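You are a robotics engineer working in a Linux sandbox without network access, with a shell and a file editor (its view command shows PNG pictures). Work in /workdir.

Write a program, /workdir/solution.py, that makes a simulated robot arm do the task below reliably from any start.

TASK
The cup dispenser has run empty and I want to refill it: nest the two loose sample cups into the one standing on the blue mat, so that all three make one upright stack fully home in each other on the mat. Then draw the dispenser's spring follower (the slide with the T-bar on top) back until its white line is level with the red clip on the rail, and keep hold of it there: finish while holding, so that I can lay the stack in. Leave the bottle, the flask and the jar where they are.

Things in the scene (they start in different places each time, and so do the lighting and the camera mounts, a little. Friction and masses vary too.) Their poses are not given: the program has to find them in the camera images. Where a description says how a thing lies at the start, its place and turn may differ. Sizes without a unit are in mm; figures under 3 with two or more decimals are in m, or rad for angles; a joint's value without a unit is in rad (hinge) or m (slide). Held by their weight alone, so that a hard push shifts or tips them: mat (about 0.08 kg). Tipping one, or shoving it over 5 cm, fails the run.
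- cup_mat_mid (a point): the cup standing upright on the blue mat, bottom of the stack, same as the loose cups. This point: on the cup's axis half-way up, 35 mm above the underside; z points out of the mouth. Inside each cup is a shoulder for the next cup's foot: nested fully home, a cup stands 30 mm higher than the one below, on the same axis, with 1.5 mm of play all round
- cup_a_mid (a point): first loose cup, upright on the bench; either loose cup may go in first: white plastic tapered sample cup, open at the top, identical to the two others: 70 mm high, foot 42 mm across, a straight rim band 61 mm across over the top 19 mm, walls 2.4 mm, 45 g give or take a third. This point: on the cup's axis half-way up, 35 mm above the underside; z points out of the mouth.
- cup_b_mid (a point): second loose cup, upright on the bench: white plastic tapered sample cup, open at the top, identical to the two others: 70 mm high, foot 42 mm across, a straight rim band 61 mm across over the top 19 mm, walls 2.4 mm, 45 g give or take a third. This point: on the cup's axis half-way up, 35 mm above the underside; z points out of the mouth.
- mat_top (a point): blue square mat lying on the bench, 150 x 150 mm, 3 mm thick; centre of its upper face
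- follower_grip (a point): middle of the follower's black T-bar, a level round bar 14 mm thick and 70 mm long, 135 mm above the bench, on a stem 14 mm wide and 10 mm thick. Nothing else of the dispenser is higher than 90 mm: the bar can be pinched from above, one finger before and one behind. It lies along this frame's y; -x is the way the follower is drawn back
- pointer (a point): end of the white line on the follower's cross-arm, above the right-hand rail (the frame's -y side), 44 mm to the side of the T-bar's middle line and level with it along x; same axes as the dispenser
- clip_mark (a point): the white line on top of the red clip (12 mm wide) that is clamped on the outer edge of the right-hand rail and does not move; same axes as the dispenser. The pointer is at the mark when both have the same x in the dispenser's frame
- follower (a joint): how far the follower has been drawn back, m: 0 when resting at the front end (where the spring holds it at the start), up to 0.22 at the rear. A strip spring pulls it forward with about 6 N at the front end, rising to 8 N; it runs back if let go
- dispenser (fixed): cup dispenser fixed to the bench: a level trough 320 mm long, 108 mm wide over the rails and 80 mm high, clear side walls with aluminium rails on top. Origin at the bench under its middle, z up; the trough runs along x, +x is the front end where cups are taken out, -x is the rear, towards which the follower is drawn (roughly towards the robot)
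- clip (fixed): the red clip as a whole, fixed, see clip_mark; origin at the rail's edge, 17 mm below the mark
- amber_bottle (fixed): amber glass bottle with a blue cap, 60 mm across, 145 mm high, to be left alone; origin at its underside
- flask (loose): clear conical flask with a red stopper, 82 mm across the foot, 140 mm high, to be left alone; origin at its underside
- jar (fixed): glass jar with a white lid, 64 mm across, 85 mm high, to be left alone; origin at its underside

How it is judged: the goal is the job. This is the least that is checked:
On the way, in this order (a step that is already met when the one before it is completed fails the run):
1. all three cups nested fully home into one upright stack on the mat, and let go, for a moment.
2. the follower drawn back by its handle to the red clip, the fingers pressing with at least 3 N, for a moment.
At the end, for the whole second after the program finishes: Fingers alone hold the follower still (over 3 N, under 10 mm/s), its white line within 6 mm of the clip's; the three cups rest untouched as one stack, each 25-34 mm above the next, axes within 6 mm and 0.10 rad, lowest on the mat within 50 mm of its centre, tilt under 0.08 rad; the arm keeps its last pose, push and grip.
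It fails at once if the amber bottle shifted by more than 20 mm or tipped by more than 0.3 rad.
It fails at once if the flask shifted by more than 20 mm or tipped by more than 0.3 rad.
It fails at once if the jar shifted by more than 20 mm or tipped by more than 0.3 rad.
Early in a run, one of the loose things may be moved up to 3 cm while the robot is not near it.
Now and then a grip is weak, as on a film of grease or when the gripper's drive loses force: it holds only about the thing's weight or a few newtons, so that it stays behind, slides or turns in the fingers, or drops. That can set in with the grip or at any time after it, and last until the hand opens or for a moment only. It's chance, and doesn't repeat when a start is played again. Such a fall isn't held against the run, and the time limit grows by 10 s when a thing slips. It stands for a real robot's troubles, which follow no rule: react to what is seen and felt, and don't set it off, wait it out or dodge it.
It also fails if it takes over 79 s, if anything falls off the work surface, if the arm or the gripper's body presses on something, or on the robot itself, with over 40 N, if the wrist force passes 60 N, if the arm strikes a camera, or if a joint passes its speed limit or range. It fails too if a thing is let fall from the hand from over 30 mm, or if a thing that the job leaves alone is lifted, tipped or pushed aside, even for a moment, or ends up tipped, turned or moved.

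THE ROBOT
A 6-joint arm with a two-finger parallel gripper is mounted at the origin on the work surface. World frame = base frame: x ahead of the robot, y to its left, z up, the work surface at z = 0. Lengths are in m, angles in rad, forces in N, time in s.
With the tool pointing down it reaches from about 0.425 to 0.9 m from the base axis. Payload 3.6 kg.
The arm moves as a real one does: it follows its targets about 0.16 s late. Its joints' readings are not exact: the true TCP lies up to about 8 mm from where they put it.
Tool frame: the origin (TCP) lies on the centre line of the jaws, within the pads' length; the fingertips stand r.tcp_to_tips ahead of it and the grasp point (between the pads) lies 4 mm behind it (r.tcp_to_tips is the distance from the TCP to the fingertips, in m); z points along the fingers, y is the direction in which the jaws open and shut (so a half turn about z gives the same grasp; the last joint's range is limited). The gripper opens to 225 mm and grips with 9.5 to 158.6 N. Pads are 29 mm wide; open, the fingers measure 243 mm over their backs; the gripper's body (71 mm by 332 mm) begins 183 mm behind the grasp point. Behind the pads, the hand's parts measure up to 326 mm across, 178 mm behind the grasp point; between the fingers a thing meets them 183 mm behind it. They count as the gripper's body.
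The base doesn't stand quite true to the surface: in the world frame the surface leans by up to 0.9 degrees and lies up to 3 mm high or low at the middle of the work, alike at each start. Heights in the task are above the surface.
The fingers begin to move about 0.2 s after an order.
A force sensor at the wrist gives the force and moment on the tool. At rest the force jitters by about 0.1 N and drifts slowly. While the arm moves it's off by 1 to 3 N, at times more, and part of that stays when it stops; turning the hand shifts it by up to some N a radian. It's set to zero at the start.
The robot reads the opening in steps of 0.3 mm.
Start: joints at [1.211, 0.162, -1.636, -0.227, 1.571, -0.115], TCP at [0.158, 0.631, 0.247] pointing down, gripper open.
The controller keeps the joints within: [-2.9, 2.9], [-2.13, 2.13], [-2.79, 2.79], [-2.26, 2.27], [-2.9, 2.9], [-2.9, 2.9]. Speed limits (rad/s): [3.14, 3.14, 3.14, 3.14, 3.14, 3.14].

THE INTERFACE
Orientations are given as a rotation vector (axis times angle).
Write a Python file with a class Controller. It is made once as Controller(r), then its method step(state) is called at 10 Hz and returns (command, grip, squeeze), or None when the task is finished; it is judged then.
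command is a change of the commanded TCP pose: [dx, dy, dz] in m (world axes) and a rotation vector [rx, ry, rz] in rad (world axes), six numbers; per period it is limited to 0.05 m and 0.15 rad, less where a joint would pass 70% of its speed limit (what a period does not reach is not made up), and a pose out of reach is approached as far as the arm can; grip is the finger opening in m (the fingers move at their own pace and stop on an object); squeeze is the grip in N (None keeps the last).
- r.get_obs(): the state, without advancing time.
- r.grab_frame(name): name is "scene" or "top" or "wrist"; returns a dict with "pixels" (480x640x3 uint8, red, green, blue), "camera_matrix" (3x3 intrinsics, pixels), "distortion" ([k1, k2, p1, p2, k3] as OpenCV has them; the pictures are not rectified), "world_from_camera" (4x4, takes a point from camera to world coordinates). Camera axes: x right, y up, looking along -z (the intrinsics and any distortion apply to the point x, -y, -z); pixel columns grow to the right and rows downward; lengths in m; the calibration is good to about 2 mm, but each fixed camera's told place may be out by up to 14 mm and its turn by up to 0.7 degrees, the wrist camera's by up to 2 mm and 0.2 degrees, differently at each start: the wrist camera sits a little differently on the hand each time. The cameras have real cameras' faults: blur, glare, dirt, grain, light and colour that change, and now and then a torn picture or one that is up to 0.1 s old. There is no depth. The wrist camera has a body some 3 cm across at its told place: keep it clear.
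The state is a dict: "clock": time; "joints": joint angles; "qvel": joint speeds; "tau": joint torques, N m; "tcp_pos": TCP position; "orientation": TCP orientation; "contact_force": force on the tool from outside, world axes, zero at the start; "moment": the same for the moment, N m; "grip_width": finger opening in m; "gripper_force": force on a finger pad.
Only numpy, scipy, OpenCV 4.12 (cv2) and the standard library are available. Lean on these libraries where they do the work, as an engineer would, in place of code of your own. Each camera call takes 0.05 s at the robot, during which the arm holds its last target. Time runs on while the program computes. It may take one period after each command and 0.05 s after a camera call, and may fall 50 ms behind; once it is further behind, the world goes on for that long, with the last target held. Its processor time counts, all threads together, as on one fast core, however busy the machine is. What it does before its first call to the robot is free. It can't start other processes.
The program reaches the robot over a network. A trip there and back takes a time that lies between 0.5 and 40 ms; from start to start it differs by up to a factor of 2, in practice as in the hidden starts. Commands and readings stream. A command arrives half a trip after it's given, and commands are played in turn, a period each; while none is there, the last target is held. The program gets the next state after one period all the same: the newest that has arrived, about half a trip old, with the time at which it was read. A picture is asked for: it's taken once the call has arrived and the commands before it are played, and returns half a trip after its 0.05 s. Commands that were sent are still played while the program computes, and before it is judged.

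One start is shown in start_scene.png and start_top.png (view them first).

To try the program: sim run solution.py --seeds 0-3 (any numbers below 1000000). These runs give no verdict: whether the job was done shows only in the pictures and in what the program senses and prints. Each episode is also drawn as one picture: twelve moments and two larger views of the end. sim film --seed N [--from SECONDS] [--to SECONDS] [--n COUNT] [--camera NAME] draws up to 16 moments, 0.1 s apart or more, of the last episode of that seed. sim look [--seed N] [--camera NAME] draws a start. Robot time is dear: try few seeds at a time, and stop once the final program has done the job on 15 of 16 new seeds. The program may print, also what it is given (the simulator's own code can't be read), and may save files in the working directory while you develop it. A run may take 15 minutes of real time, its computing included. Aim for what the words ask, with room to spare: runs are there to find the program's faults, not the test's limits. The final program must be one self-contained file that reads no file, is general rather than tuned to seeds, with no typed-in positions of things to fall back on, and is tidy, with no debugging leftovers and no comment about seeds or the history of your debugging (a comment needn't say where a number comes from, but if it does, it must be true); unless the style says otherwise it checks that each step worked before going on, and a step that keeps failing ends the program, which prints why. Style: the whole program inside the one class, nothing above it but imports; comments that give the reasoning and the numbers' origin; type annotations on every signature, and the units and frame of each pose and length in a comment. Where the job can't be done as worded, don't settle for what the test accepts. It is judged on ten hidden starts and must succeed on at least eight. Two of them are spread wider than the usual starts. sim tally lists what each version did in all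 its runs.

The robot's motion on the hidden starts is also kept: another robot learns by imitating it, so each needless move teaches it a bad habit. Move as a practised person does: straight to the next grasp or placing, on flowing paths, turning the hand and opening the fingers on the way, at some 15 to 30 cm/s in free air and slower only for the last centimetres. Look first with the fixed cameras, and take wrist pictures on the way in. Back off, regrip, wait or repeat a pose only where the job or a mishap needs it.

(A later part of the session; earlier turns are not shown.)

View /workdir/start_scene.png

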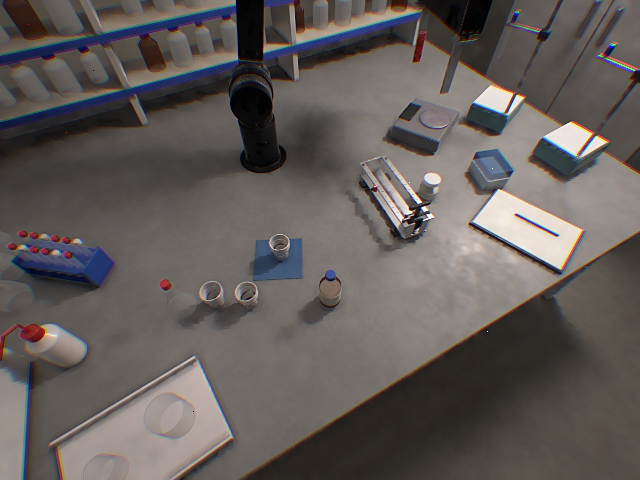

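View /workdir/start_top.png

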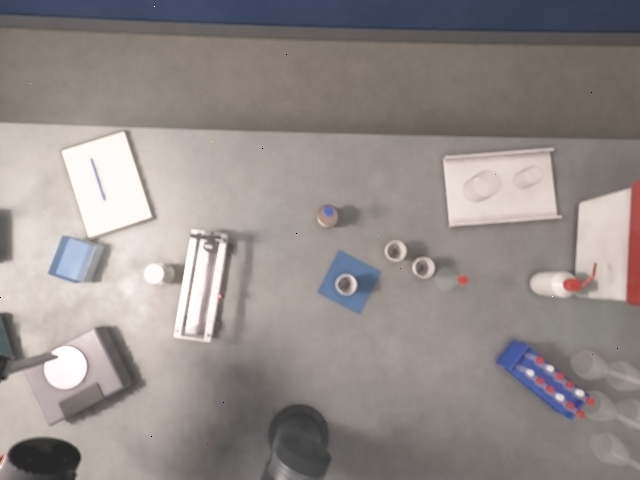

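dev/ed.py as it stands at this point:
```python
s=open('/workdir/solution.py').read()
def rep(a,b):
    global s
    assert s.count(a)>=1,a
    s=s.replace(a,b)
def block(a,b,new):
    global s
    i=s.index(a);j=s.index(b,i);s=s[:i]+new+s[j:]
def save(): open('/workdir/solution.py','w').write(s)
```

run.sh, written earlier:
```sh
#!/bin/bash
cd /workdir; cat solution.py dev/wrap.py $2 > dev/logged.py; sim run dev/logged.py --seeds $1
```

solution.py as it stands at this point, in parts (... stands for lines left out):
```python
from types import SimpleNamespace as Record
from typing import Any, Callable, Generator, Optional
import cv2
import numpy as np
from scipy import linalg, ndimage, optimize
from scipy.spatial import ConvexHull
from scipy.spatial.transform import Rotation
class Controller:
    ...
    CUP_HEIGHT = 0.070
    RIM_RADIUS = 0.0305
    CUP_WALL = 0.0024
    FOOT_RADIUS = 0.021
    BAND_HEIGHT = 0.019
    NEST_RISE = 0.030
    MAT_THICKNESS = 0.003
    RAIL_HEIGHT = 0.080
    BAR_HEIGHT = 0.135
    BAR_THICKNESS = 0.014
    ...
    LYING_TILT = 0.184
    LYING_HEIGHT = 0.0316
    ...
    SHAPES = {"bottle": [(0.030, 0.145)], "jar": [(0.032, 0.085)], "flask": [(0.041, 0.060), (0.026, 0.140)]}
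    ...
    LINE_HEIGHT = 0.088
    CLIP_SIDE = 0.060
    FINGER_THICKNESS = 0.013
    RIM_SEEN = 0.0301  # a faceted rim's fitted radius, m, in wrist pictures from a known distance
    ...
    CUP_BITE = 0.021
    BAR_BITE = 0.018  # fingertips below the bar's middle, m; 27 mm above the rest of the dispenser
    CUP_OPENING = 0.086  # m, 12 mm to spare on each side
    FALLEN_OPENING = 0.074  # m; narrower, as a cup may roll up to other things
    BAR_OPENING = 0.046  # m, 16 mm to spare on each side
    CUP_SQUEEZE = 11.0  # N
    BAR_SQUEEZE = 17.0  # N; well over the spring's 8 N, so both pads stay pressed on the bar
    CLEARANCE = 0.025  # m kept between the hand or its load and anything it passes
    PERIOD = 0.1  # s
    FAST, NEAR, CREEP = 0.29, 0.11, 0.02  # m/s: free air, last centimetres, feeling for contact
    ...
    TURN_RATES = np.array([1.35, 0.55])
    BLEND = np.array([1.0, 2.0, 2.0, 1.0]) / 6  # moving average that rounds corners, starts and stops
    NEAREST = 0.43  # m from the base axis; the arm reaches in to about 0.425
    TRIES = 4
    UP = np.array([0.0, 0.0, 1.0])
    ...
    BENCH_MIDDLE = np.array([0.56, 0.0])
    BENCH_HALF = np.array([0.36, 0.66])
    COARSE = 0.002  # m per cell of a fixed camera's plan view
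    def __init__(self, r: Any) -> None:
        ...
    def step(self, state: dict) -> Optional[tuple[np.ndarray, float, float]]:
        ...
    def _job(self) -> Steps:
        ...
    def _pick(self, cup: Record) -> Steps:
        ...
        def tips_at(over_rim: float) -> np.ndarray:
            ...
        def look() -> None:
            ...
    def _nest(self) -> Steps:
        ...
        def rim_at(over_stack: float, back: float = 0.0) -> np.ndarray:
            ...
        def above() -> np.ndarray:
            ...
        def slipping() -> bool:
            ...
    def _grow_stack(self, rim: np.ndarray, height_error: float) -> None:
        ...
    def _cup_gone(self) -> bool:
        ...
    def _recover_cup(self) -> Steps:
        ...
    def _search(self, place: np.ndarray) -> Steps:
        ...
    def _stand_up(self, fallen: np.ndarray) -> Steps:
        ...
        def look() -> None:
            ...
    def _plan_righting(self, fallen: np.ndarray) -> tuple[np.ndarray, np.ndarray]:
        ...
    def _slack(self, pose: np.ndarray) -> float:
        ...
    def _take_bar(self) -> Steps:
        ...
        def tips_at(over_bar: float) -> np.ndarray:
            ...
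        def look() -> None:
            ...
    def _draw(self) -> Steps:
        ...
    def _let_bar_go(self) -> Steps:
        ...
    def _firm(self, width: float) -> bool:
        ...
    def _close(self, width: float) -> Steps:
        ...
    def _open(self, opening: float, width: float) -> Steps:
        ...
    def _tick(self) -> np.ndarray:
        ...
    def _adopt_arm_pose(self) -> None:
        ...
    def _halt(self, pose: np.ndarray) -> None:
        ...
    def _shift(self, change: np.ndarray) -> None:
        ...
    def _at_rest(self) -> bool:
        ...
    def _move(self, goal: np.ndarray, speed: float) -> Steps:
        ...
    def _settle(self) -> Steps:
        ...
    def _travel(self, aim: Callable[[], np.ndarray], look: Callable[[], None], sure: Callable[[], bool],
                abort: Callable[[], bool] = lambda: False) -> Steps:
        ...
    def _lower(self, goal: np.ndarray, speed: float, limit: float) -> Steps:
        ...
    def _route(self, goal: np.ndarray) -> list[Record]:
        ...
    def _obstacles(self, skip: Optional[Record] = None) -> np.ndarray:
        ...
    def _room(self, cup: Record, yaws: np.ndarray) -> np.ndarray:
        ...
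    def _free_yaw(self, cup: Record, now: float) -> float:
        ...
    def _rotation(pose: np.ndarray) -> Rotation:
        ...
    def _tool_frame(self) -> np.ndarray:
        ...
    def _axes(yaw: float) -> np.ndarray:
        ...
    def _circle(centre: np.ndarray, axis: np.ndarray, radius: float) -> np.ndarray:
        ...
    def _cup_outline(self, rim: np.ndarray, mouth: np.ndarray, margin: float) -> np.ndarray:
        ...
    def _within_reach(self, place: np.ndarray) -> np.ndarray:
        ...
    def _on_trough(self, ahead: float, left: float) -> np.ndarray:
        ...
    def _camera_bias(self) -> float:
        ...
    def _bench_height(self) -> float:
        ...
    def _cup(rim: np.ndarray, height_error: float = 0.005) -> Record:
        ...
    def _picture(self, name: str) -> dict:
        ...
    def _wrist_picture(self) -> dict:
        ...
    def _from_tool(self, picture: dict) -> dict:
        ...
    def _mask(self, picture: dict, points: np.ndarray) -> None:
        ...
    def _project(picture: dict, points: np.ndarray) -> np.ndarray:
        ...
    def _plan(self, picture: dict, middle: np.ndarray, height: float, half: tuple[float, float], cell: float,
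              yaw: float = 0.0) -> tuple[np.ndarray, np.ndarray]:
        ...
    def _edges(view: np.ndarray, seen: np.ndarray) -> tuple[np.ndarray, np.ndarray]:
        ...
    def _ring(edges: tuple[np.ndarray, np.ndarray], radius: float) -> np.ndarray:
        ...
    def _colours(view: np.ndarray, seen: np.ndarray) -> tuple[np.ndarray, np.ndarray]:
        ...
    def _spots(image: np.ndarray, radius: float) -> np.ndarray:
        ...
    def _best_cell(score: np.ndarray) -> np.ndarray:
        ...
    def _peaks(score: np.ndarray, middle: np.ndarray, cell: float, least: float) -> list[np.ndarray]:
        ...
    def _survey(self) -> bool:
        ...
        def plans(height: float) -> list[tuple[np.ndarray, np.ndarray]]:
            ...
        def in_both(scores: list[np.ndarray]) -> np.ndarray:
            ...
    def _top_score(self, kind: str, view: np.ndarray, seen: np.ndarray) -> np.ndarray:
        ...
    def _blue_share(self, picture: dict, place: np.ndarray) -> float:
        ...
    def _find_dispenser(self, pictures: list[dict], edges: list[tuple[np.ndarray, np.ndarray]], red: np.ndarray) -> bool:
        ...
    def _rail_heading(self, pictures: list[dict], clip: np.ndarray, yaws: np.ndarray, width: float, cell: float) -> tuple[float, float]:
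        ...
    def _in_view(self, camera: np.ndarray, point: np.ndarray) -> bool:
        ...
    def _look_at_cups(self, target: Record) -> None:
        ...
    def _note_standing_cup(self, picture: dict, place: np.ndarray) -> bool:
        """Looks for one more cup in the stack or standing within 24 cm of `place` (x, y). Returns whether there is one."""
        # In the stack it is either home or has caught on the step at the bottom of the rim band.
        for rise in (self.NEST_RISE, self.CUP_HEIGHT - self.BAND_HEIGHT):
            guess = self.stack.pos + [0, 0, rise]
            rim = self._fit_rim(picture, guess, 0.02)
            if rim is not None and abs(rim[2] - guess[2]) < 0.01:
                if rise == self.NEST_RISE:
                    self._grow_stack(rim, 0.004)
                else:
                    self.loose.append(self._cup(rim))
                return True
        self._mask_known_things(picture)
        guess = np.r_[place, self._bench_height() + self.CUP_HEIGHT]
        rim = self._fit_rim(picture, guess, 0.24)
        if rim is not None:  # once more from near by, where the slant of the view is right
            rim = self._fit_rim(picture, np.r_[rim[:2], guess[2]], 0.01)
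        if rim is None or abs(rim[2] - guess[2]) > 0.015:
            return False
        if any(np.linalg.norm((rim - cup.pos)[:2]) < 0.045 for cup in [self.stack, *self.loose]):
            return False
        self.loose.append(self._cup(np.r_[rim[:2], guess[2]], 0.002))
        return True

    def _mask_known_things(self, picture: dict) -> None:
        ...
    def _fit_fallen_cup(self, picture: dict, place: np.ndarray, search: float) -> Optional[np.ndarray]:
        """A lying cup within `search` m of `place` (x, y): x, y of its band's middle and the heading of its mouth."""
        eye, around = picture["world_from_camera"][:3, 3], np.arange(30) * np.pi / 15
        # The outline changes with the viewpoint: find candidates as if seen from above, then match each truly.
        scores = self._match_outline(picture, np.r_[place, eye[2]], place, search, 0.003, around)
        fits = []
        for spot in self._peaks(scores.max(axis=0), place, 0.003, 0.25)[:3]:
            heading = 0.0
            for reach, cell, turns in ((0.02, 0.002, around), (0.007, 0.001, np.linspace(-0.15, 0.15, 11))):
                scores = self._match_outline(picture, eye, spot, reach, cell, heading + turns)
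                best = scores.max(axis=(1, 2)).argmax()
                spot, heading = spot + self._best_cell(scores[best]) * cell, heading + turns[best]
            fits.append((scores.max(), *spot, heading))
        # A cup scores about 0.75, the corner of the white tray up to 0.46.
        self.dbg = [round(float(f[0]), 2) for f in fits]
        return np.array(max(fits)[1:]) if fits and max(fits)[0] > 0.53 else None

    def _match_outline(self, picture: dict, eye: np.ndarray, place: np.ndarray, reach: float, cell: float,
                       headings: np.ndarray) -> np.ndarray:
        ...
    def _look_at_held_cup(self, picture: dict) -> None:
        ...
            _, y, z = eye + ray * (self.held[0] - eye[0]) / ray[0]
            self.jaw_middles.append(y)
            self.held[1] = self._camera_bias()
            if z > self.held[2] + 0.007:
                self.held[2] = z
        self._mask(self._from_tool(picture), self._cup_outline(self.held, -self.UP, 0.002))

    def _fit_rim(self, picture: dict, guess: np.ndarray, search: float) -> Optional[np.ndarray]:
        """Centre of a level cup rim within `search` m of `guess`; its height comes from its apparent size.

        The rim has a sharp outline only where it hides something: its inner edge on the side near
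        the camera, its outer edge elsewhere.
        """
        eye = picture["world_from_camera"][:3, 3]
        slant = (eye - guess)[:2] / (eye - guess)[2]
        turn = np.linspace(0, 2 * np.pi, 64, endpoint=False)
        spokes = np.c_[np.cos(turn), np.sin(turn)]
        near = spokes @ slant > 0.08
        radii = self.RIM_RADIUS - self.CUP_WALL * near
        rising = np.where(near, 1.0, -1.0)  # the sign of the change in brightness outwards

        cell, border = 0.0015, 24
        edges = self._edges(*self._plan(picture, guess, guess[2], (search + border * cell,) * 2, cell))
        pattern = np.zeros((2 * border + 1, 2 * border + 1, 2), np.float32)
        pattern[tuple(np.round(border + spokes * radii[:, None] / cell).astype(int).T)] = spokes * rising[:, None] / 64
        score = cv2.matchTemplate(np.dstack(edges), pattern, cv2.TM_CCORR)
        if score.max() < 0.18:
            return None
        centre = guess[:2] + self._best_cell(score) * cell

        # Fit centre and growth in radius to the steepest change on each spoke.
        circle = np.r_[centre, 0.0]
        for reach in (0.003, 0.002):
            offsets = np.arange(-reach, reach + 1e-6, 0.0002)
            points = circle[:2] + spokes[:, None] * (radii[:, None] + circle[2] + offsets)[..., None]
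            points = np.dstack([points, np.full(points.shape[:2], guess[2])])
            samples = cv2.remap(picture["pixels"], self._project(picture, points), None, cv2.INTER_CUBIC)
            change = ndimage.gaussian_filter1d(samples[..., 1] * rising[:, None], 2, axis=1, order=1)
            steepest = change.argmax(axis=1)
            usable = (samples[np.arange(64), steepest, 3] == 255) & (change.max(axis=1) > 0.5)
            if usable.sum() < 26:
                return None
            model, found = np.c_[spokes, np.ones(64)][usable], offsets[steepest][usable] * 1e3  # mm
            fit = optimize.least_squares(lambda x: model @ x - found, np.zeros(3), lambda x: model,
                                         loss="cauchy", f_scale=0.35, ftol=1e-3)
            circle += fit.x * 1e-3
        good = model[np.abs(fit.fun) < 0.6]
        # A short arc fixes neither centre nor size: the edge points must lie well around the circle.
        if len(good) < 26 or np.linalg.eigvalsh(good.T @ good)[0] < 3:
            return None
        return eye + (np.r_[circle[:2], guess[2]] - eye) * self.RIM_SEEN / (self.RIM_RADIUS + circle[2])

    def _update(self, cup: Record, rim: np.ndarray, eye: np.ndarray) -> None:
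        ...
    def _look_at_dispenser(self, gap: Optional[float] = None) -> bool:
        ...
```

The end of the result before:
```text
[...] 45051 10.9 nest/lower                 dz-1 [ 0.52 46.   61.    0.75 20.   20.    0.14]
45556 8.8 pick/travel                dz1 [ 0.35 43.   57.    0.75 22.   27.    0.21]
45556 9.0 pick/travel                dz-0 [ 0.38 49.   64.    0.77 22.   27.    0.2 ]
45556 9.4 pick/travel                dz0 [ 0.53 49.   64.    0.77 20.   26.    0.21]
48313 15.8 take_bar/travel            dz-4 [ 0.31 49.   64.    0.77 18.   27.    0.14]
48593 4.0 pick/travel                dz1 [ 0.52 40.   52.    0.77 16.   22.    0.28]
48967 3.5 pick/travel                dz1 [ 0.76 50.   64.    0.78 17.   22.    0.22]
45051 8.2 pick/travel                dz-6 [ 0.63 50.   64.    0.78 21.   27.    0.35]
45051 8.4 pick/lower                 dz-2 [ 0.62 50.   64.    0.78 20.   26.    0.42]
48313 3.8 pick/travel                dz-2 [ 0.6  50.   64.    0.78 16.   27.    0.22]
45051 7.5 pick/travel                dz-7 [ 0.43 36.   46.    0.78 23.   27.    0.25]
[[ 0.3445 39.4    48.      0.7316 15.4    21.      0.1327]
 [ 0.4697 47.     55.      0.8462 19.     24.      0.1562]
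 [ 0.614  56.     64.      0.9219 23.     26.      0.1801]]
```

```bash
cd /workdir/dev; python3 - <<'E'
from ed import *
rep("        self.dbg = [round(float(f[0]), 2) for f in fits]\n","")
rep("def _fit_rim(self, picture: dict, guess: np.ndarray, search: float) ->","def _fit_rim(self, picture: dict, guess: np.ndarray, search: float, share: float = 0.58) ->")
rep("""        the camera, its outer edge elsewhere.
""","""        the camera, its outer edge elsewhere. At least `share` of the visible outline must fit: in test
        pictures a rim had about 0.9, a lying cup up to 0.56.
""")
rep("if len(good) < 26 or","if len(good) < max(26, share * np.sum(samples[:, len(offsets) // 2, 3] == 255)) or")
rep("""            rim = self._fit_rim(picture, guess, 0.02)
            if rim is not None and abs(rim[2] - guess[2]) < 0.01:
                if rise == self.NEST_RISE:
                    self._grow_stack(rim, 0.004)
""","""            rim = self._fit_rim(picture, guess, 0.02, 0.7) if self._in_view(picture["world_from_camera"], guess) else None
            if rim is not None and abs(rim[2] - guess[2]) < 0.009:
                if rise == self.NEST_RISE:
                    self._grow_stack(np.r_[rim[:2], guess[2]], 0.004)
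""")
rep("rim = self._fit_rim(picture, guess, 0.24)","rim = self._fit_rim(picture, guess, 0.24, 0.0)")
rep("np.r_[rim[:2], guess[2]], 0.01)","np.r_[rim[:2], guess[2]], 0.01, 0.62)")
save()
E
cd ..; cat solution.py
```

```bash
cd /workdir; dev/run.sh 14 dev/drop.py; dev/run.sh 15-22
```

```text
from types import SimpleNamespace as Record
from typing import Any, Callable, Generator, Optional

import cv2
import numpy as np
from scipy import linalg, ndimage, optimize
from scipy.spatial import ConvexHull
from scipy.spatial.transform import Rotation


class Controller:
    """Nests two cups into a third, then draws the dispenser's follower to its clip and holds it.

    Units are m, rad, N and s. Points are in the world frame unless a comment says "tool frame".
    A pose is [x, y, z, yaw, pitch] of the TCP in the world frame: yaw is the heading of the tool's
    x axis (the wrist camera's side), pitch a lean about the jaw axis, 0 with the fingers down.
    The job is one generator that yields a command per period.
    """

    Steps = Generator[np.ndarray, None, Any]

    # Sizes and heights above the bench from the task's description, m.
    CUP_HEIGHT = 0.070
    RIM_RADIUS = 0.0305
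    CUP_WALL = 0.0024
    FOOT_RADIUS = 0.021
    BAND_HEIGHT = 0.019
    NEST_RISE = 0.030
    MAT_THICKNESS = 0.003
    RAIL_HEIGHT = 0.080
    BAR_HEIGHT = 0.135
    BAR_THICKNESS = 0.014
    # A fallen cup rests on its foot and on its band's lower edge, so its mouth points up by
    # atan(9.5 / 51) rad and the middle of its band is this high, m.
    LYING_TILT = 0.184
    LYING_HEIGHT = 0.0316
    # Things to be left alone, as upright cylinders (radius, top); the flask is a cone with a thin neck.
    SHAPES = {"bottle": [(0.030, 0.145)], "jar": [(0.032, 0.085)], "flask": [(0.041, 0.060), (0.026, 0.140)]}
    # Measured in wrist pictures, m: height of the two white lines, and the distance of the clip's
    # line from the trough's middle.
    LINE_HEIGHT = 0.088
    CLIP_SIDE = 0.060
    FINGER_THICKNESS = 0.013
    RIM_SEEN = 0.0301  # a faceted rim's fitted radius, m, in wrist pictures from a known distance

    # Fingertips go this far below a cup's rim, m: the pads cover the whole band and still stop
    # 9 mm above the rim of the cup below.
    CUP_BITE = 0.021
    BAR_BITE = 0.018  # fingertips below the bar's middle, m; 27 mm above the rest of the dispenser
    CUP_OPENING = 0.086  # m, 12 mm to spare on each side
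    FALLEN_OPENING = 0.074  # m; narrower, as a cup may roll up to other things
    BAR_OPENING = 0.046  # m, 16 mm to spare on each side
    CUP_SQUEEZE = 11.0  # N
    BAR_SQUEEZE = 17.0  # N; well over the spring's 8 N, so both pads stay pressed on the bar
    CLEARANCE = 0.025  # m kept between the hand or its load and anything it passes

    PERIOD = 0.1  # s
    FAST, NEAR, CREEP = 0.29, 0.11, 0.02  # m/s: free air, last centimetres, feeling for contact
    # Yaw and pitch, rad/s: together under the limit of 0.15 rad a period. Pitching swings the whole wrist.
    TURN_RATES = np.array([1.35, 0.55])
    BLEND = np.array([1.0, 2.0, 2.0, 1.0]) / 6  # moving average that rounds corners, starts and stops
    NEAREST = 0.43  # m from the base axis; the arm reaches in to about 0.425
    TRIES = 4
    UP = np.array([0.0, 0.0, 1.0])

    # The fixed cameras are searched over the arm's reach ahead of it: middle and half sizes, m.
    BENCH_MIDDLE = np.array([0.56, 0.0])
    BENCH_HALF = np.array([0.36, 0.66])
    COARSE = 0.002  # m per cell of a fixed camera's plan view

    def __init__(self, r: Any) -> None:
        cv2.setNumThreads(1)
        self.r = r
        self.state: dict = {}
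        self.opening = self.CUP_OPENING
        self.squeeze = self.CUP_SQUEEZE
        self.way: list[Record] = []  # waypoints still ahead: pose and speed
        self.ticks = 0
        self.held: Optional[np.ndarray] = None  # centre of the held cup's rim, tool frame
        self.jaw_middles = [0.0]  # tool y, m, at which the wrist camera saw cups that the jaws had centred
        self.job = self._job()

    def step(self, state: dict) -> Optional[tuple[np.ndarray, float, float]]:
        self.state = state
        try:
            return next(self.job), self.opening, self.squeeze
        except StopIteration:
            print("Done: the cups are stacked and the follower is held at the clip.")
        except RuntimeError as reason:
            print(f"Stopped: {reason}.")
        return None

    # ------------------------------------------------------------------ the job

    def _job(self) -> Steps:
        self._adopt_arm_pose()
        # With the arm at rest, picture and state agree on where the tool is.
        camera = self.r.grab_frame("wrist")["world_from_camera"]
        self.tool_from_camera = np.linalg.inv(self._tool_frame()) @ camera
        if not any(self._survey() for _ in range(self.TRIES)):
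            raise RuntimeError("the fixed cameras do not show three cups, the mat and the dispenser")

        mishaps = 0
        while self.loose:
            cup = min(self.loose, key=lambda other: np.linalg.norm(other.pos - self.stack.pos))
            trouble = (yield from self._pick(cup)) or (yield from self._nest())
            self.loose = [other for other in self.loose if other is not cup]
            if trouble:
                mishaps += 1
                if mishaps > self.TRIES:
                    raise RuntimeError(f"the cups cannot be stacked: {trouble}")
                print(f"Trying again: {trouble}.")
                yield from self._recover_cup()

        for _ in range(self.TRIES):
            trouble = (yield from self._take_bar()) or (yield from self._draw())
            if not trouble:
                return
            print(f"Trying again: {trouble}.")
            yield from self._let_bar_go()
        raise RuntimeError(f"the follower cannot be held at the clip: {trouble}")

    def _pick(self, cup: Record) -> Steps:
        """Grips a standing cup by its rim band. Returns what went wrong, or None."""
        self.opening, self.squeeze = self.CUP_OPENING, self.CUP_SQUEEZE
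        yaw = self._free_yaw(cup, self.pose[3])

        def tips_at(over_rim: float) -> np.ndarray:
            return np.r_[cup.pos + [0, 0, over_rim + self.r.tcp_to_tips], yaw, 0.0]

        def look() -> None:
            nonlocal yaw
            self._look_at_cups(cup)
            if self._room(cup, np.array([yaw]))[0] < 0.012:  # something has been moved
                yaw = self._free_yaw(cup, yaw)

        cup.sightings = 0
        if not (yield from self._travel(lambda: tips_at(0.03), look, lambda: cup.sightings >= 2)):
            return "the cup is not where it was seen"
        if (yield from self._lower(tips_at(-self.CUP_BITE), self.NEAR, 10.0)):
            return "the fingers met something beside the cup"
        if not (yield from self._close(2 * self.RIM_RADIUS)):
            return "the fingers have no firm hold of the cup"
        self.loose = [other for other in self.loose if other is not cup]
        self.held = self._rotation(self.pose).inv().apply(cup.pos - self.state["tcp_pos"])
        self.held[1] = self._camera_bias()
        return None

    def _nest(self) -> Steps:
        """Carries the held cup into the stack and lets go. Returns what went wrong, or None."""
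        stack, yaw = self.stack, self._free_yaw(self.stack, self.pose[3])
        gripped_at = self.state["tcp_pos"][2]

        def rim_at(over_stack: float, back: float = 0.0) -> np.ndarray:
            # Stack and held cup are measured by the same camera, so its mounting error cancels.
            offset = self._rotation(np.r_[0, 0, 0, yaw, 0]).apply(self.held + [back, 0, 0])
            return np.r_[stack.pos + [0, 0, over_stack] - offset, yaw, 0.0]

        def above() -> np.ndarray:
            # Straight above it the held cup hides the stack: stay 7 cm short until it has been seen.
            return rim_at(self.CUP_HEIGHT + self.CLEARANCE, 0.07 if stack.sightings == 0 else 0.0)

        def slipping() -> bool:
            # A weak grip is renewed while the cup is still at the bench; once it is up, the stack is
            # the nearest place to put it down.
            weak = not self._firm(2 * self.RIM_RADIUS)
            return self._cup_gone() or (weak and self.state["tcp_pos"][2] < gripped_at + 0.015)

        if not (yield from self._travel(above, lambda: self._look_at_cups(stack), lambda: stack.sightings > 0, slipping)):
            if slipping():
                return "the cup slipped in the fingers"
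            raise RuntimeError("the wrist camera does not find the cup on the mat")
        # The creep runs from 6 mm above to 8 mm below where home should be, in case the heights are out.
        felt = ((yield from self._lower(rim_at(self.NEST_RISE + 0.006), self.NEAR, 8.0))
                or (yield from self._lower(rim_at(self.NEST_RISE - 0.008), self.CREEP, 3.5)))
        if self._cup_gone():
            return "the cup slipped out of the fingers"
        home = stack.pos + [0, 0, self.NEST_RISE]
        reached = self.state["tcp_pos"][2] - self.held[2]
        seated = felt and abs(reached - home[2]) < 0.007 and self._firm(2 * self.RIM_RADIUS)
        if seated:
            home[2] = reached
        yield from self._open(self.CUP_OPENING, 2 * self.RIM_RADIUS)
        self.held = None

        # A cup that has caught on the step inside the one below stands 2 cm too high.
        self.way = [Record(pose=self.lead + [0, 0, self.CLEARANCE, 0, 0], speed=self.NEAR)]
        for _ in range(8):
            rim = self._fit_rim(self._wrist_picture(), home, 0.015)
            if rim is not None and abs(rim[2] - home[2]) < 0.01:
                self._grow_stack(np.r_[rim[:2], home[2]], 0.001 if seated else 0.004)
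                return None
            if rim is None and seated:  # the fingers' shadow can hide the rim; the touch was at the right depth
                self._grow_stack(home, 0.001)
                return None
            yield self._tick()
        return "the cup is not home in the stack"

    def _grow_stack(self, rim: np.ndarray, height_error: float) -> None:
        """Notes one more cup in the stack, with its rim's centre at `rim`, good to `height_error` m in z."""
        self.stack = self._cup(rim, height_error)
        self.stack.sightings = 1
        self.stacked += 1

    def _cup_gone(self) -> bool:
        return self.held is not None and self.state["grip_width"] < 2 * self.RIM_RADIUS - 0.008

    def _recover_cup(self) -> Steps:
        """After a mishap, finds the cup in the stack or makes it one of the loose, standing cups again."""
        place = self.state["tcp_pos"][:2]
        self._halt(self.pose)
        for _ in range(self.TRIES):
            # Fingers that have shut on nothing may be inside the cup, so they rise before they open.
            if self.state["grip_width"] > 2 * self.RIM_RADIUS - 0.008:
                yield from self._open(self.CUP_OPENING, 2 * self.RIM_RADIUS)
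            self.held = None
            yield from self._move(self.lead + [0, 0, 0.05, 0, 0], 0.18)
            self.opening = self.CUP_OPENING
            yield from self._move(np.r_[self.lead[:4], 0.0], self.NEAR)
            fallen = yield from self._search(place)
            if fallen is None:
                return
            print("The cup has fallen over: standing it up.")
            yield from self._stand_up(fallen)
            yield from self._settle()
            if np.linalg.norm(self.state["tcp_pos"] - self.pose[:3]) > 0.005:
                self._adopt_arm_pose()
            place = self.state["tcp_pos"][:2]
        raise RuntimeError("a fallen cup cannot be stood up")

    def _search(self, place: np.ndarray) -> Steps:
        """Looks for a lost cup around `place` (x, y). Returns its x, y and heading if it lies on its side, else None."""
        # First from where the hand is, then from higher up and set back, to have the place mid-picture.
        ahead = self._axes(self.pose[3])[0]
        for height in (None, 0.21, 0.32):
            if height:
                self.way = self._route(np.r_[self._within_reach(place - 0.06 * ahead), height, self.pose[3], 0.0])
            yield from self._settle()
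            for _ in range(2):
                picture = self._wrist_picture()
                if self._note_standing_cup(picture, place):
                    return None
                fallen = self._fit_fallen_cup(picture, place, 0.24) if height else None
                if fallen is not None:
                    return fallen
                yield self._tick()
        raise RuntimeError("a cup is lost")

    def _stand_up(self, fallen: np.ndarray) -> Steps:
        """Takes a fallen cup (x, y of its band's middle, heading of its mouth) and sets it on its foot, still gripped."""
        bench, seen = self._bench_height(), 0
        grasp, _ = self._plan_righting(fallen)

        def look() -> None:
            nonlocal fallen, seen
            if not self.way:
                picture = self._wrist_picture()
                self._mask_known_things(picture)
                found = self._fit_fallen_cup(picture, fallen[:2], 0.06)
                if found is not None:  # it may still be rolling
                    seen, fallen = seen + 1 if np.linalg.norm(found[:2] - fallen[:2]) < 0.003 else 0, found

        if not (yield from self._travel(lambda: np.r_[fallen[:2], bench + 0.14, grasp[3], 0.0], look, lambda: seen >= 2)):
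            return
        grasp, release = self._plan_righting(fallen)
        self.opening = self.FALLEN_OPENING
        yield from self._move(np.r_[grasp[:2], bench + 0.12, grasp[3:]], self.NEAR)
        if (yield from self._lower(grasp, self.NEAR, 10.0)) or not (yield from self._close(2 * self.RIM_RADIUS)):
            return
        # The cup reaches no farther from the TCP, whichever way it is turned, than if it hung by its rim.
        self.held = np.zeros(3)
        yield from self._move(np.r_[grasp[:2], bench + 0.1, grasp[3:]], 0.18)
        yield from self._move(np.r_[grasp[:2], bench + 0.18, grasp[3], 0.0], 0.18)
        self.way = self._route(np.r_[release[:2], bench + 0.18, release[3], 0.0])
        self.way.append(Record(pose=release + [0, 0, 0.06, 0, 0], speed=self.NEAR))
        while self.way and not self._cup_gone():
            yield self._tick()
        if self._cup_gone():
            self._halt(self.pose)
        elif not (yield from self._lower(release + [0, 0, 0.008, 0, 0], self.NEAR, 8.0)):
            yield from self._lower(release - [0, 0, 0.012, 0, 0], self.CREEP, 3.5)

    def _plan_righting(self, fallen: np.ndarray) -> tuple[np.ndarray, np.ndarray]:
        """Poses to grasp a fallen cup by its band and to release it where a cup stood at the start.

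        The hand leans over the mouth for the grasp and the other way for the release. The cup is put
        down 0.17 rad short of upright, far from the 0.57 rad (foot radius over half its height) that tips it.
        """
        swing, bench = np.pi / 2 - self.LYING_TILT - 0.17, self._bench_height()
        height = bench + (self.CUP_HEIGHT - self.BAND_HEIGHT / 2) * np.cos(0.17) + self.FOOT_RADIUS * np.sin(0.17)
        spot = max(self.cup_spots, key=lambda place: np.linalg.norm(self._obstacles()[:, :2] - place, axis=1).min())
< truncated lines 292-853 >
...(1, 2)), 2) + 5) for view in views)
        self.dispenser.reach = 0.04 + cell * shade.argmin()
        return True

    def _rail_heading(self, pictures: list[dict], clip: np.ndarray, yaws: np.ndarray, width: float, cell: float) -> tuple[float, float]:
        """The yaw along which the edges within `width` m left of the clip run straightest, and how straight."""
        scores = np.zeros(len(yaws))
        for k, yaw in enumerate(yaws):
            middle = clip + np.array([0.03, width / 2 - 0.005]) @ self._axes(yaw)
            for picture in pictures:
                view, seen = self._plan(picture, middle, self.RAIL_HEIGHT, (0.09, width / 2 + 0.005), cell, yaw)
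                slope = cv2.Sobel(view[..., 1], -1, 1, 0)
                slope *= seen / (np.abs(slope) + 0.16 * view[..., 1].mean() + 1)
                scores[k] += np.mean(slope.mean(axis=0) ** 2)
        return float(yaws[scores.argmax()]), float(scores.max())

    # ------------------------------------------------------------------ wrist camera

    def _in_view(self, camera: np.ndarray, point: np.ndarray) -> bool:
        """Whether a point lies in the free part of the picture of a wrist camera at the 4x4 pose `camera`."""
        right, up, back = (point - camera[:3, 3]) @ camera[:3, :3]
        return abs(right) < -0.6 * back and 0.18 * back < up < -0.43 * back

    def _look_at_cups(self, target: Record) -> None:
        """Takes a wrist picture if it would show `target` or the held cup, and updates all that it shows."""
        wanted = [target] if self.stack.sightings >= 2 else [target, self.stack]
        if self.held is None and not any(self._in_view(self._tool_frame() @ self.tool_from_camera, cup.pos) for cup in wanted):
            return
        picture = self._wrist_picture()
        camera = picture["world_from_camera"]
        if self.held is not None:
            self._look_at_held_cup(picture)
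        for cup in [self.stack, *self.loose]:
            if self._in_view(camera, cup.pos):
                # The search covers the survey's error plus the 3 cm by which a thing may be moved.
                rim = self._fit_rim(picture, cup.pos, 0.048)
                if rim is not None:
                    self._update(cup, rim, camera[:3, 3])
        for thing in self.bystanders:
            top = np.r_[thing.place, self.SHAPES[thing.kind][-1][1] - 0.003]
            if self._in_view(camera, top):
                view, seen = self._plan(picture, top, top[2], (0.09, 0.09), self.COARSE)
                if seen[35:-35, 35:-35].all():
                    # Only the flask is loose; the others are within the survey's error.
                    margin, least = {"flask": (20, 0.15), "bottle": (30, 0.15), "jar": (30, 0.5)}[thing.kind]
                    score = self._top_score(thing.kind, view, seen)[margin:-margin, margin:-margin]
                    thing.place = (self._peaks(score, top, self.COARSE, least) or [thing.place])[0]

    def _note_standing_cup(self, picture: dict, place: np.ndarray) -> bool:
        """Looks for one more cup in the stack or standing within 24 cm of `place` (x, y). Returns whether there is one."""
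        # In the stack it is either home or has caught on the step at the bottom of the rim band.
        for rise in (self.NEST_RISE, self.CUP_HEIGHT - self.BAND_HEIGHT):
            guess = self.stack.pos + [0, 0, rise]
            rim = self._fit_rim(picture, guess, 0.02, 0.7) if self._in_view(picture["world_from_camera"], guess) else None
            if rim is not None and abs(rim[2] - guess[2]) < 0.009:
                if rise == self.NEST_RISE:
                    self._grow_stack(np.r_[rim[:2], guess[2]], 0.004)
                else:
                    self.loose.append(self._cup(rim))
                return True
        self._mask_known_things(picture)
        guess = np.r_[place, self._bench_height() + self.CUP_HEIGHT]
        rim = self._fit_rim(picture, guess, 0.24, 0.0)
        if rim is not None:  # once more from near by, where the slant of the view is right
            rim = self._fit_rim(picture, np.r_[rim[:2], guess[2]], 0.01, 0.62)
        if rim is None or abs(rim[2] - guess[2]) > 0.015:
            return False
        if any(np.linalg.norm((rim - cup.pos)[:2]) < 0.045 for cup in [self.stack, *self.loose]):
            return False
        self.loose.append(self._cup(np.r_[rim[:2], guess[2]], 0.002))
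        return True

    def _mask_known_things(self, picture: dict) -> None:
        """Masks the standing cups and the other things nearby out of a wrist picture."""
        eye = picture["world_from_camera"][:3, 3]
        for x, y, radius, top in self._obstacles():
            if np.hypot(x - eye[0], y - eye[1]) < 0.45:
                self._mask(picture, np.array([self._circle(np.array([x, y, z]), self.UP, radius) for z in (0.0, top)]))

    def _fit_fallen_cup(self, picture: dict, place: np.ndarray, search: float) -> Optional[np.ndarray]:
        """A lying cup within `search` m of `place` (x, y): x, y of its band's middle and the heading of its mouth."""
        eye, around = picture["world_from_camera"][:3, 3], np.arange(30) * np.pi / 15
        # The outline changes with the viewpoint: find candidates as if seen from above, then match each truly.
        scores = self._match_outline(picture, np.r_[place, eye[2]], place, search, 0.003, around)
        fits = []
        for spot in self._peaks(scores.max(axis=0), place, 0.003, 0.25)[:3]:
            heading = 0.0
            for reach, cell, turns in ((0.02, 0.002, around), (0.007, 0.001, np.linspace(-0.15, 0.15, 11))):
                scores = self._match_outline(picture, eye, spot, reach, cell, heading + turns)
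                best = scores.max(axis=(1, 2)).argmax()
                spot, heading = spot + self._best_cell(scores[best]) * cell, heading + turns[best]
            fits.append((scores.max(), *spot, heading))
        # A cup scores about 0.75, the corner of the white tray up to 0.46.
        return np.array(max(fits)[1:]) if fits and max(fits)[0] > 0.53 else None

    def _match_outline(self, picture: dict, eye: np.ndarray, place: np.ndarray, reach: float, cell: float,
                       headings: np.ndarray) -> np.ndarray:
        """For each heading, a plan around `place` of how well the edges match a lying cup seen from `eye`."""
        middle, border = np.r_[place, self._bench_height() + self.LYING_HEIGHT], round(0.078 / cell)
        edges = np.dstack(self._edges(*self._plan(picture, middle, middle[2], (reach + border * cell,) * 2, cell)))
        scores = []
        for heading in headings:
            mouth = np.r_[np.cos(self.LYING_TILT) * self._axes(heading)[0], np.sin(self.LYING_TILT)]
            rays = self._cup_outline(middle + mouth * self.BAND_HEIGHT / 2, mouth, 0.0) - eye
            cells = border + (eye - middle + rays * (middle - eye)[2] / rays[..., 2:])[..., 1::-1] / cell
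            shape = np.zeros((2 * border + 1,) * 2, np.float32)
            for part in cells.reshape(2, -1, 2):  # band and taper
                cv2.fillConvexPoly(shape, cv2.convexHull(np.round(part).astype(np.int32)), 1.0)
            pattern = np.dstack([cv2.Sobel(shape, -1, 0, 1), cv2.Sobel(shape, -1, 1, 0)])
            scores.append(cv2.matchTemplate(edges, pattern / np.linalg.norm(pattern, axis=2).sum(), cv2.TM_CCORR))
        return np.array(scores)

    def _look_at_held_cup(self, picture: dict) -> None:
        """Measures where the cup sits in the fingers, then masks it out of the picture."""
        upright = np.diag([1.0, -1.0, -1.0, 1.0])  # the tool frame with z turned up, like the world's
        rim = self._fit_rim(dict(picture, world_from_camera=upright @ self.tool_from_camera), self.held * [1, -1, -1], 0.009)
        if rim is not None:
            # Between the pads a cup can only slide down, so follow the line of sight to its known x.
            eye = self.tool_from_camera[:3, 3]
            ray = rim * [1, -1, -1] - eye
            _, y, z = eye + ray * (self.held[0] - eye[0]) / ray[0]
            self.jaw_middles.append(y)
            self.held[1] = self._camera_bias()
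            if z > self.held[2] + 0.007:
                self.held[2] = z
        self._mask(self._from_tool(picture), self._cup_outline(self.held, -self.UP, 0.002))

    def _fit_rim(self, picture: dict, guess: np.ndarray, search: float, share: float = 0.58) -> Optional[np.ndarray]:
        """Centre of a level cup rim within `search` m of `guess`; its height comes from its apparent size.

        The rim has a sharp outline only where it hides something: its inner edge on the side near
        the camera, its outer edge elsewhere. At least `share` of the visible outline must fit: in test
        pictures a rim had about 0.9, a lying cup up to 0.56.
        """
        eye = picture["world_from_camera"][:3, 3]
        slant = (eye - guess)[:2] / (eye - guess)[2]
        turn = np.linspace(0, 2 * np.pi, 64, endpoint=False)
        spokes = np.c_[np.cos(turn), np.sin(turn)]
        near = spokes @ slant > 0.08
        radii = self.RIM_RADIUS - self.CUP_WALL * near
        rising = np.where(near, 1.0, -1.0)  # the sign of the change in brightness outwards

        cell, border = 0.0015, 24
        edges = self._edges(*self._plan(picture, guess, guess[2], (search + border * cell,) * 2, cell))
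        pattern = np.zeros((2 * border + 1, 2 * border + 1, 2), np.float32)
        pattern[tuple(np.round(border + spokes * radii[:, None] / cell).astype(int).T)] = spokes * rising[:, None] / 64
        score = cv2.matchTemplate(np.dstack(edges), pattern, cv2.TM_CCORR)
        if score.max() < 0.18:
            return None
        centre = guess[:2] + self._best_cell(score) * cell

        # Fit centre and growth in radius to the steepest change on each spoke.
        circle = np.r_[centre, 0.0]
        for reach in (0.003, 0.002):
            offsets = np.arange(-reach, reach + 1e-6, 0.0002)
            points = circle[:2] + spokes[:, None] * (radii[:, None] + circle[2] + offsets)[..., None]
            points = np.dstack([points, np.full(points.shape[:2], guess[2])])
            samples = cv2.remap(picture["pixels"], self._project(picture, points), None, cv2.INTER_CUBIC)
            change = ndimage.gaussian_filter1d(samples[..., 1] * rising[:, None], 2, axis=1, order=1)
            steepest = change.argmax(axis=1)
            usable = (samples[np.arange(64), steepest, 3] == 255) & (change.max(axis=1) > 0.5)
            if usable.sum() < 26:
                return None
            model, found = np.c_[spokes, np.ones(64)][usable], offsets[steepest][usable] * 1e3  # mm
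            fit = optimize.least_squares(lambda x: model @ x - found, np.zeros(3), lambda x: model,
                                         loss="cauchy", f_scale=0.35, ftol=1e-3)
            circle += fit.x * 1e-3
        good = model[np.abs(fit.fun) < 0.6]
        # A short arc fixes neither centre nor size: the edge points must lie well around the circle.
        if len(good) < max(26, share * np.sum(samples[:, len(offsets) // 2, 3] == 255)) or np.linalg.eigvalsh(good.T @ good)[0] < 3:
            return None
        return eye + (np.r_[circle[:2], guess[2]] - eye) * self.RIM_SEEN / (self.RIM_RADIUS + circle[2])

    def _update(self, cup: Record, rim: np.ndarray, eye: np.ndarray) -> None:
        """Merges a sighting of a rim from the camera position `eye` into what is known of a cup."""
        if abs(rim[2] - cup.pos[2]) > 0.018:
            return  # a rim at another height is not this cup's
        ray = (rim - eye) / np.linalg.norm(rim - eye)
        along = np.outer(ray, ray)
        across = np.eye(3) - along
        # Older sightings fade, since the arm's and the camera's errors change with the pose.
        memory = 0.5
        if np.linalg.norm(across @ (rim - cup.pos)) > 0.005:
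            # A torn picture or a moved cup: believe it only once a second picture agrees.
            agreed = cup.doubt is not None and np.linalg.norm(across @ (rim - cup.doubt)) < 0.005
            if cup.sightings and not agreed:
                cup.doubt, cup.sightings = rim, 1
                return
            memory, cup.sightings = 0.0, int(agreed)
        # Repeated sightings scatter by about 1 mm across the line of sight and 4 mm along it.
        weight = across / 0.001 ** 2 + along / 0.004 ** 2
        cup.weight, cup.moment = memory * cup.weight + weight, memory * cup.moment + weight @ rim
        known = np.array([0.0, 0.0, cup.height_error ** -2])
        cup.pos = np.linalg.solve(cup.weight + np.diag(known), cup.moment + known * cup.height)
        cup.sightings, cup.doubt = cup.sightings + 1, None

    def _look_at_dispenser(self, gap: Optional[float] = None) -> bool:
        """Measures the clip's line, the rails' heading and the pointer. Returns whether all were seen.

        The pointer's distance ahead of the clip, m, is noted as the dispenser's `reach` while the follower
        is at rest. For a drawn follower, pass the distance expected: it is then noted as `gap`.
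        """
        unit, picture, cell = self.dispenser, self._wrist_picture(), 0.0005
        height = self.LINE_HEIGHT + self._bench_height()
        view, seen = self._plan(picture, unit.clip, height, (0.045, 0.045), 0.001, unit.yaw)
        if seen.mean() < 0.5:
            return False
        red = self._colours(view, seen)[0]
        # Two red cheeks 4 mm either side of a line that is not red, over the clip's 12 mm.
        red = cv2.blur(red, (9, 3))
        score = np.minimum(np.roll(red, 4, axis=0), np.roll(red, -4, axis=0)) - 0.7 * red
        score = cv2.GaussianBlur(score, (0, 0), 1.0) * ndimage.minimum_filter(seen, 13)
        if score.max() < 0.08:
            return False
        peak = np.array(ndimage.center_of_mass(np.maximum(score - 0.6 * score.max(), 0)))
        unit.clip = unit.clip + (peak - np.array(score.shape) // 2) * 0.001 @ self._axes(unit.yaw)
        if gap is None:
            unit.yaw, _ = self._rail_heading([picture], unit.clip, unit.yaw + np.linspace(-0.04, 0.04, 21), 0.03, 0.001)

        # The pointer is a 5 mm white line on a 10 mm black arm; it is read 33 to 43 mm off the middle.
        expected = unit.reach if gap is None else gap
        view, seen = self._plan(picture, self._on_trough(expected, -0.038), height, (0.035, 0.005), cell, unit.yaw)
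        shade = np.log(ndimage.gaussian_filter1d(view[..., 1].mean(axis=1), 1.5) + 10)
        score = (shade - np.maximum(np.roll(shade, 8), np.roll(shade, -8))) * ndimage.minimum_filter1d(seen.all(axis=1), 21)
        if score.max() < 0.2:
            return False
        found = expected + (score.argmax() - len(score) // 2) * cell
        if gap is None:
            unit.sightings = unit.sightings + 1 if abs(found - unit.reach) < 0.004 else 1
            unit.reach = found
        else:
            unit.gap = found
            unit.tcp = (picture["world_from_camera"] @ np.linalg.inv(self.tool_from_camera))[:3, 3]
        return True
```

```text
seed 14: ran (39.99 s, 0.76 s of it while the program computed)
  peaks (forces smoothed over 0.04 s; joint_speed as a share of its limit): {'wrist_N': 24.46, 'joint_speed': 0.55}
  printed:
    tag 48967
    Trying again: the cup slipped out of the fingers.
    The cup has fallen over: standing it up.
    Done: the cups are stacked and the follower is held at the clip.
seed 14 drawn, picture: /workdir/pics/film_41_14.png
1 run
seed 15: ran (23.51 s, 0.13 s of it while the program computed)
  peaks (forces smoothed over 0.04 s; joint_speed as a share of its limit): {'wrist_N': 27.24, 'joint_speed': 0.56}
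  printed:
    tag 47138
    Done: the cups are stacked and the follower is held at the clip.
seed 16: ran (21.62 s, 0.12 s of it while the program computed)
  peaks (forces smoothed over 0.04 s; joint_speed as a share of its limit): {'wrist_N': 24.21, 'joint_speed': 0.38}
  printed:
    tag 46467
    Done: the cups are stacked and the follower is held at the clip.
seed 17: ran (22.99 s, 0.15 s of it while the program computed)
  peaks (forces smoothed over 0.04 s; joint_speed as a share of its limit): {'wrist_N': 24.25, 'joint_speed': 0.53}
  printed:
    tag 49322
    Done: the cups are stacked and the follower is held at the clip.
seed 18: ran (33.06 s, 0.13 s of it while the program computed)
  peaks (forces smoothed over 0.04 s; joint_speed as a share of its limit): {'wrist_N': 24.21, 'joint_speed': 0.49}
  printed:
    tag 48259
    Trying again: the cup slipped in the fingers.
    Trying again: the cup slipped in the fingers.
    Trying again: the cup slipped in the fingers.
    Done: the cups are stacked and the follower is held at the clip.
seed 19: ran (23.46 s, 0.12 s of it while the program computed)
  peaks (forces smoothed over 0.04 s; joint_speed as a share of its limit): {'wrist_N': 24.09, 'joint_speed': 0.49}
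  printed:
    tag 49728
    Done: the cups are stacked and the follower is held at the clip.
seed 20: ran (21.92 s, 0.17 s of it while the program computed)
  peaks (forces smoothed over 0.04 s; joint_speed as a share of its limit): {'wrist_N': 24.27, 'joint_speed': 0.36}
  printed:
    tag 49211
    Done: the cups are stacked and the follower is held at the clip.
seed 21: ran (29.59 s, 0.18 s of it while the program computed)
  peaks (forces smoothed over 0.04 s; joint_speed as a share of its limit): {'wrist_N': 25.32, 'joint_speed': 0.52}
  printed:
    tag 49131
    Trying again: the cup slipped in the fingers.
    Done: the cups are stacked and the follower is held at the clip.
seed 22: ran (23.0 s, 0.07 s of it while the program computed)
  peaks (forces smoothed over 0.04 s; joint_speed as a share of its limit): {'wrist_N': 24.21, 'joint_speed': 0.52}
  printed:
    tag 45906
    Done: the cups are stacked and the follower is held at the clip.
seed 15 drawn, picture: /workdir/pics/film_49_15.png
seed 16 drawn, picture: /workdir/pics/film_49_16.png
seed 17 drawn, picture: /workdir/pics/film_49_17.png
seed 18 drawn, picture: /workdir/pics/film_49_18.png
seed 19 drawn, picture: /workdir/pics/film_49_19.png
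seed 20 drawn, picture: /workdir/pics/film_49_20.png
seed 21 drawn, picture: /workdir/pics/film_49_21.png
seed 22 drawn, picture: /workdir/pics/film_49_22.png
8 run
```

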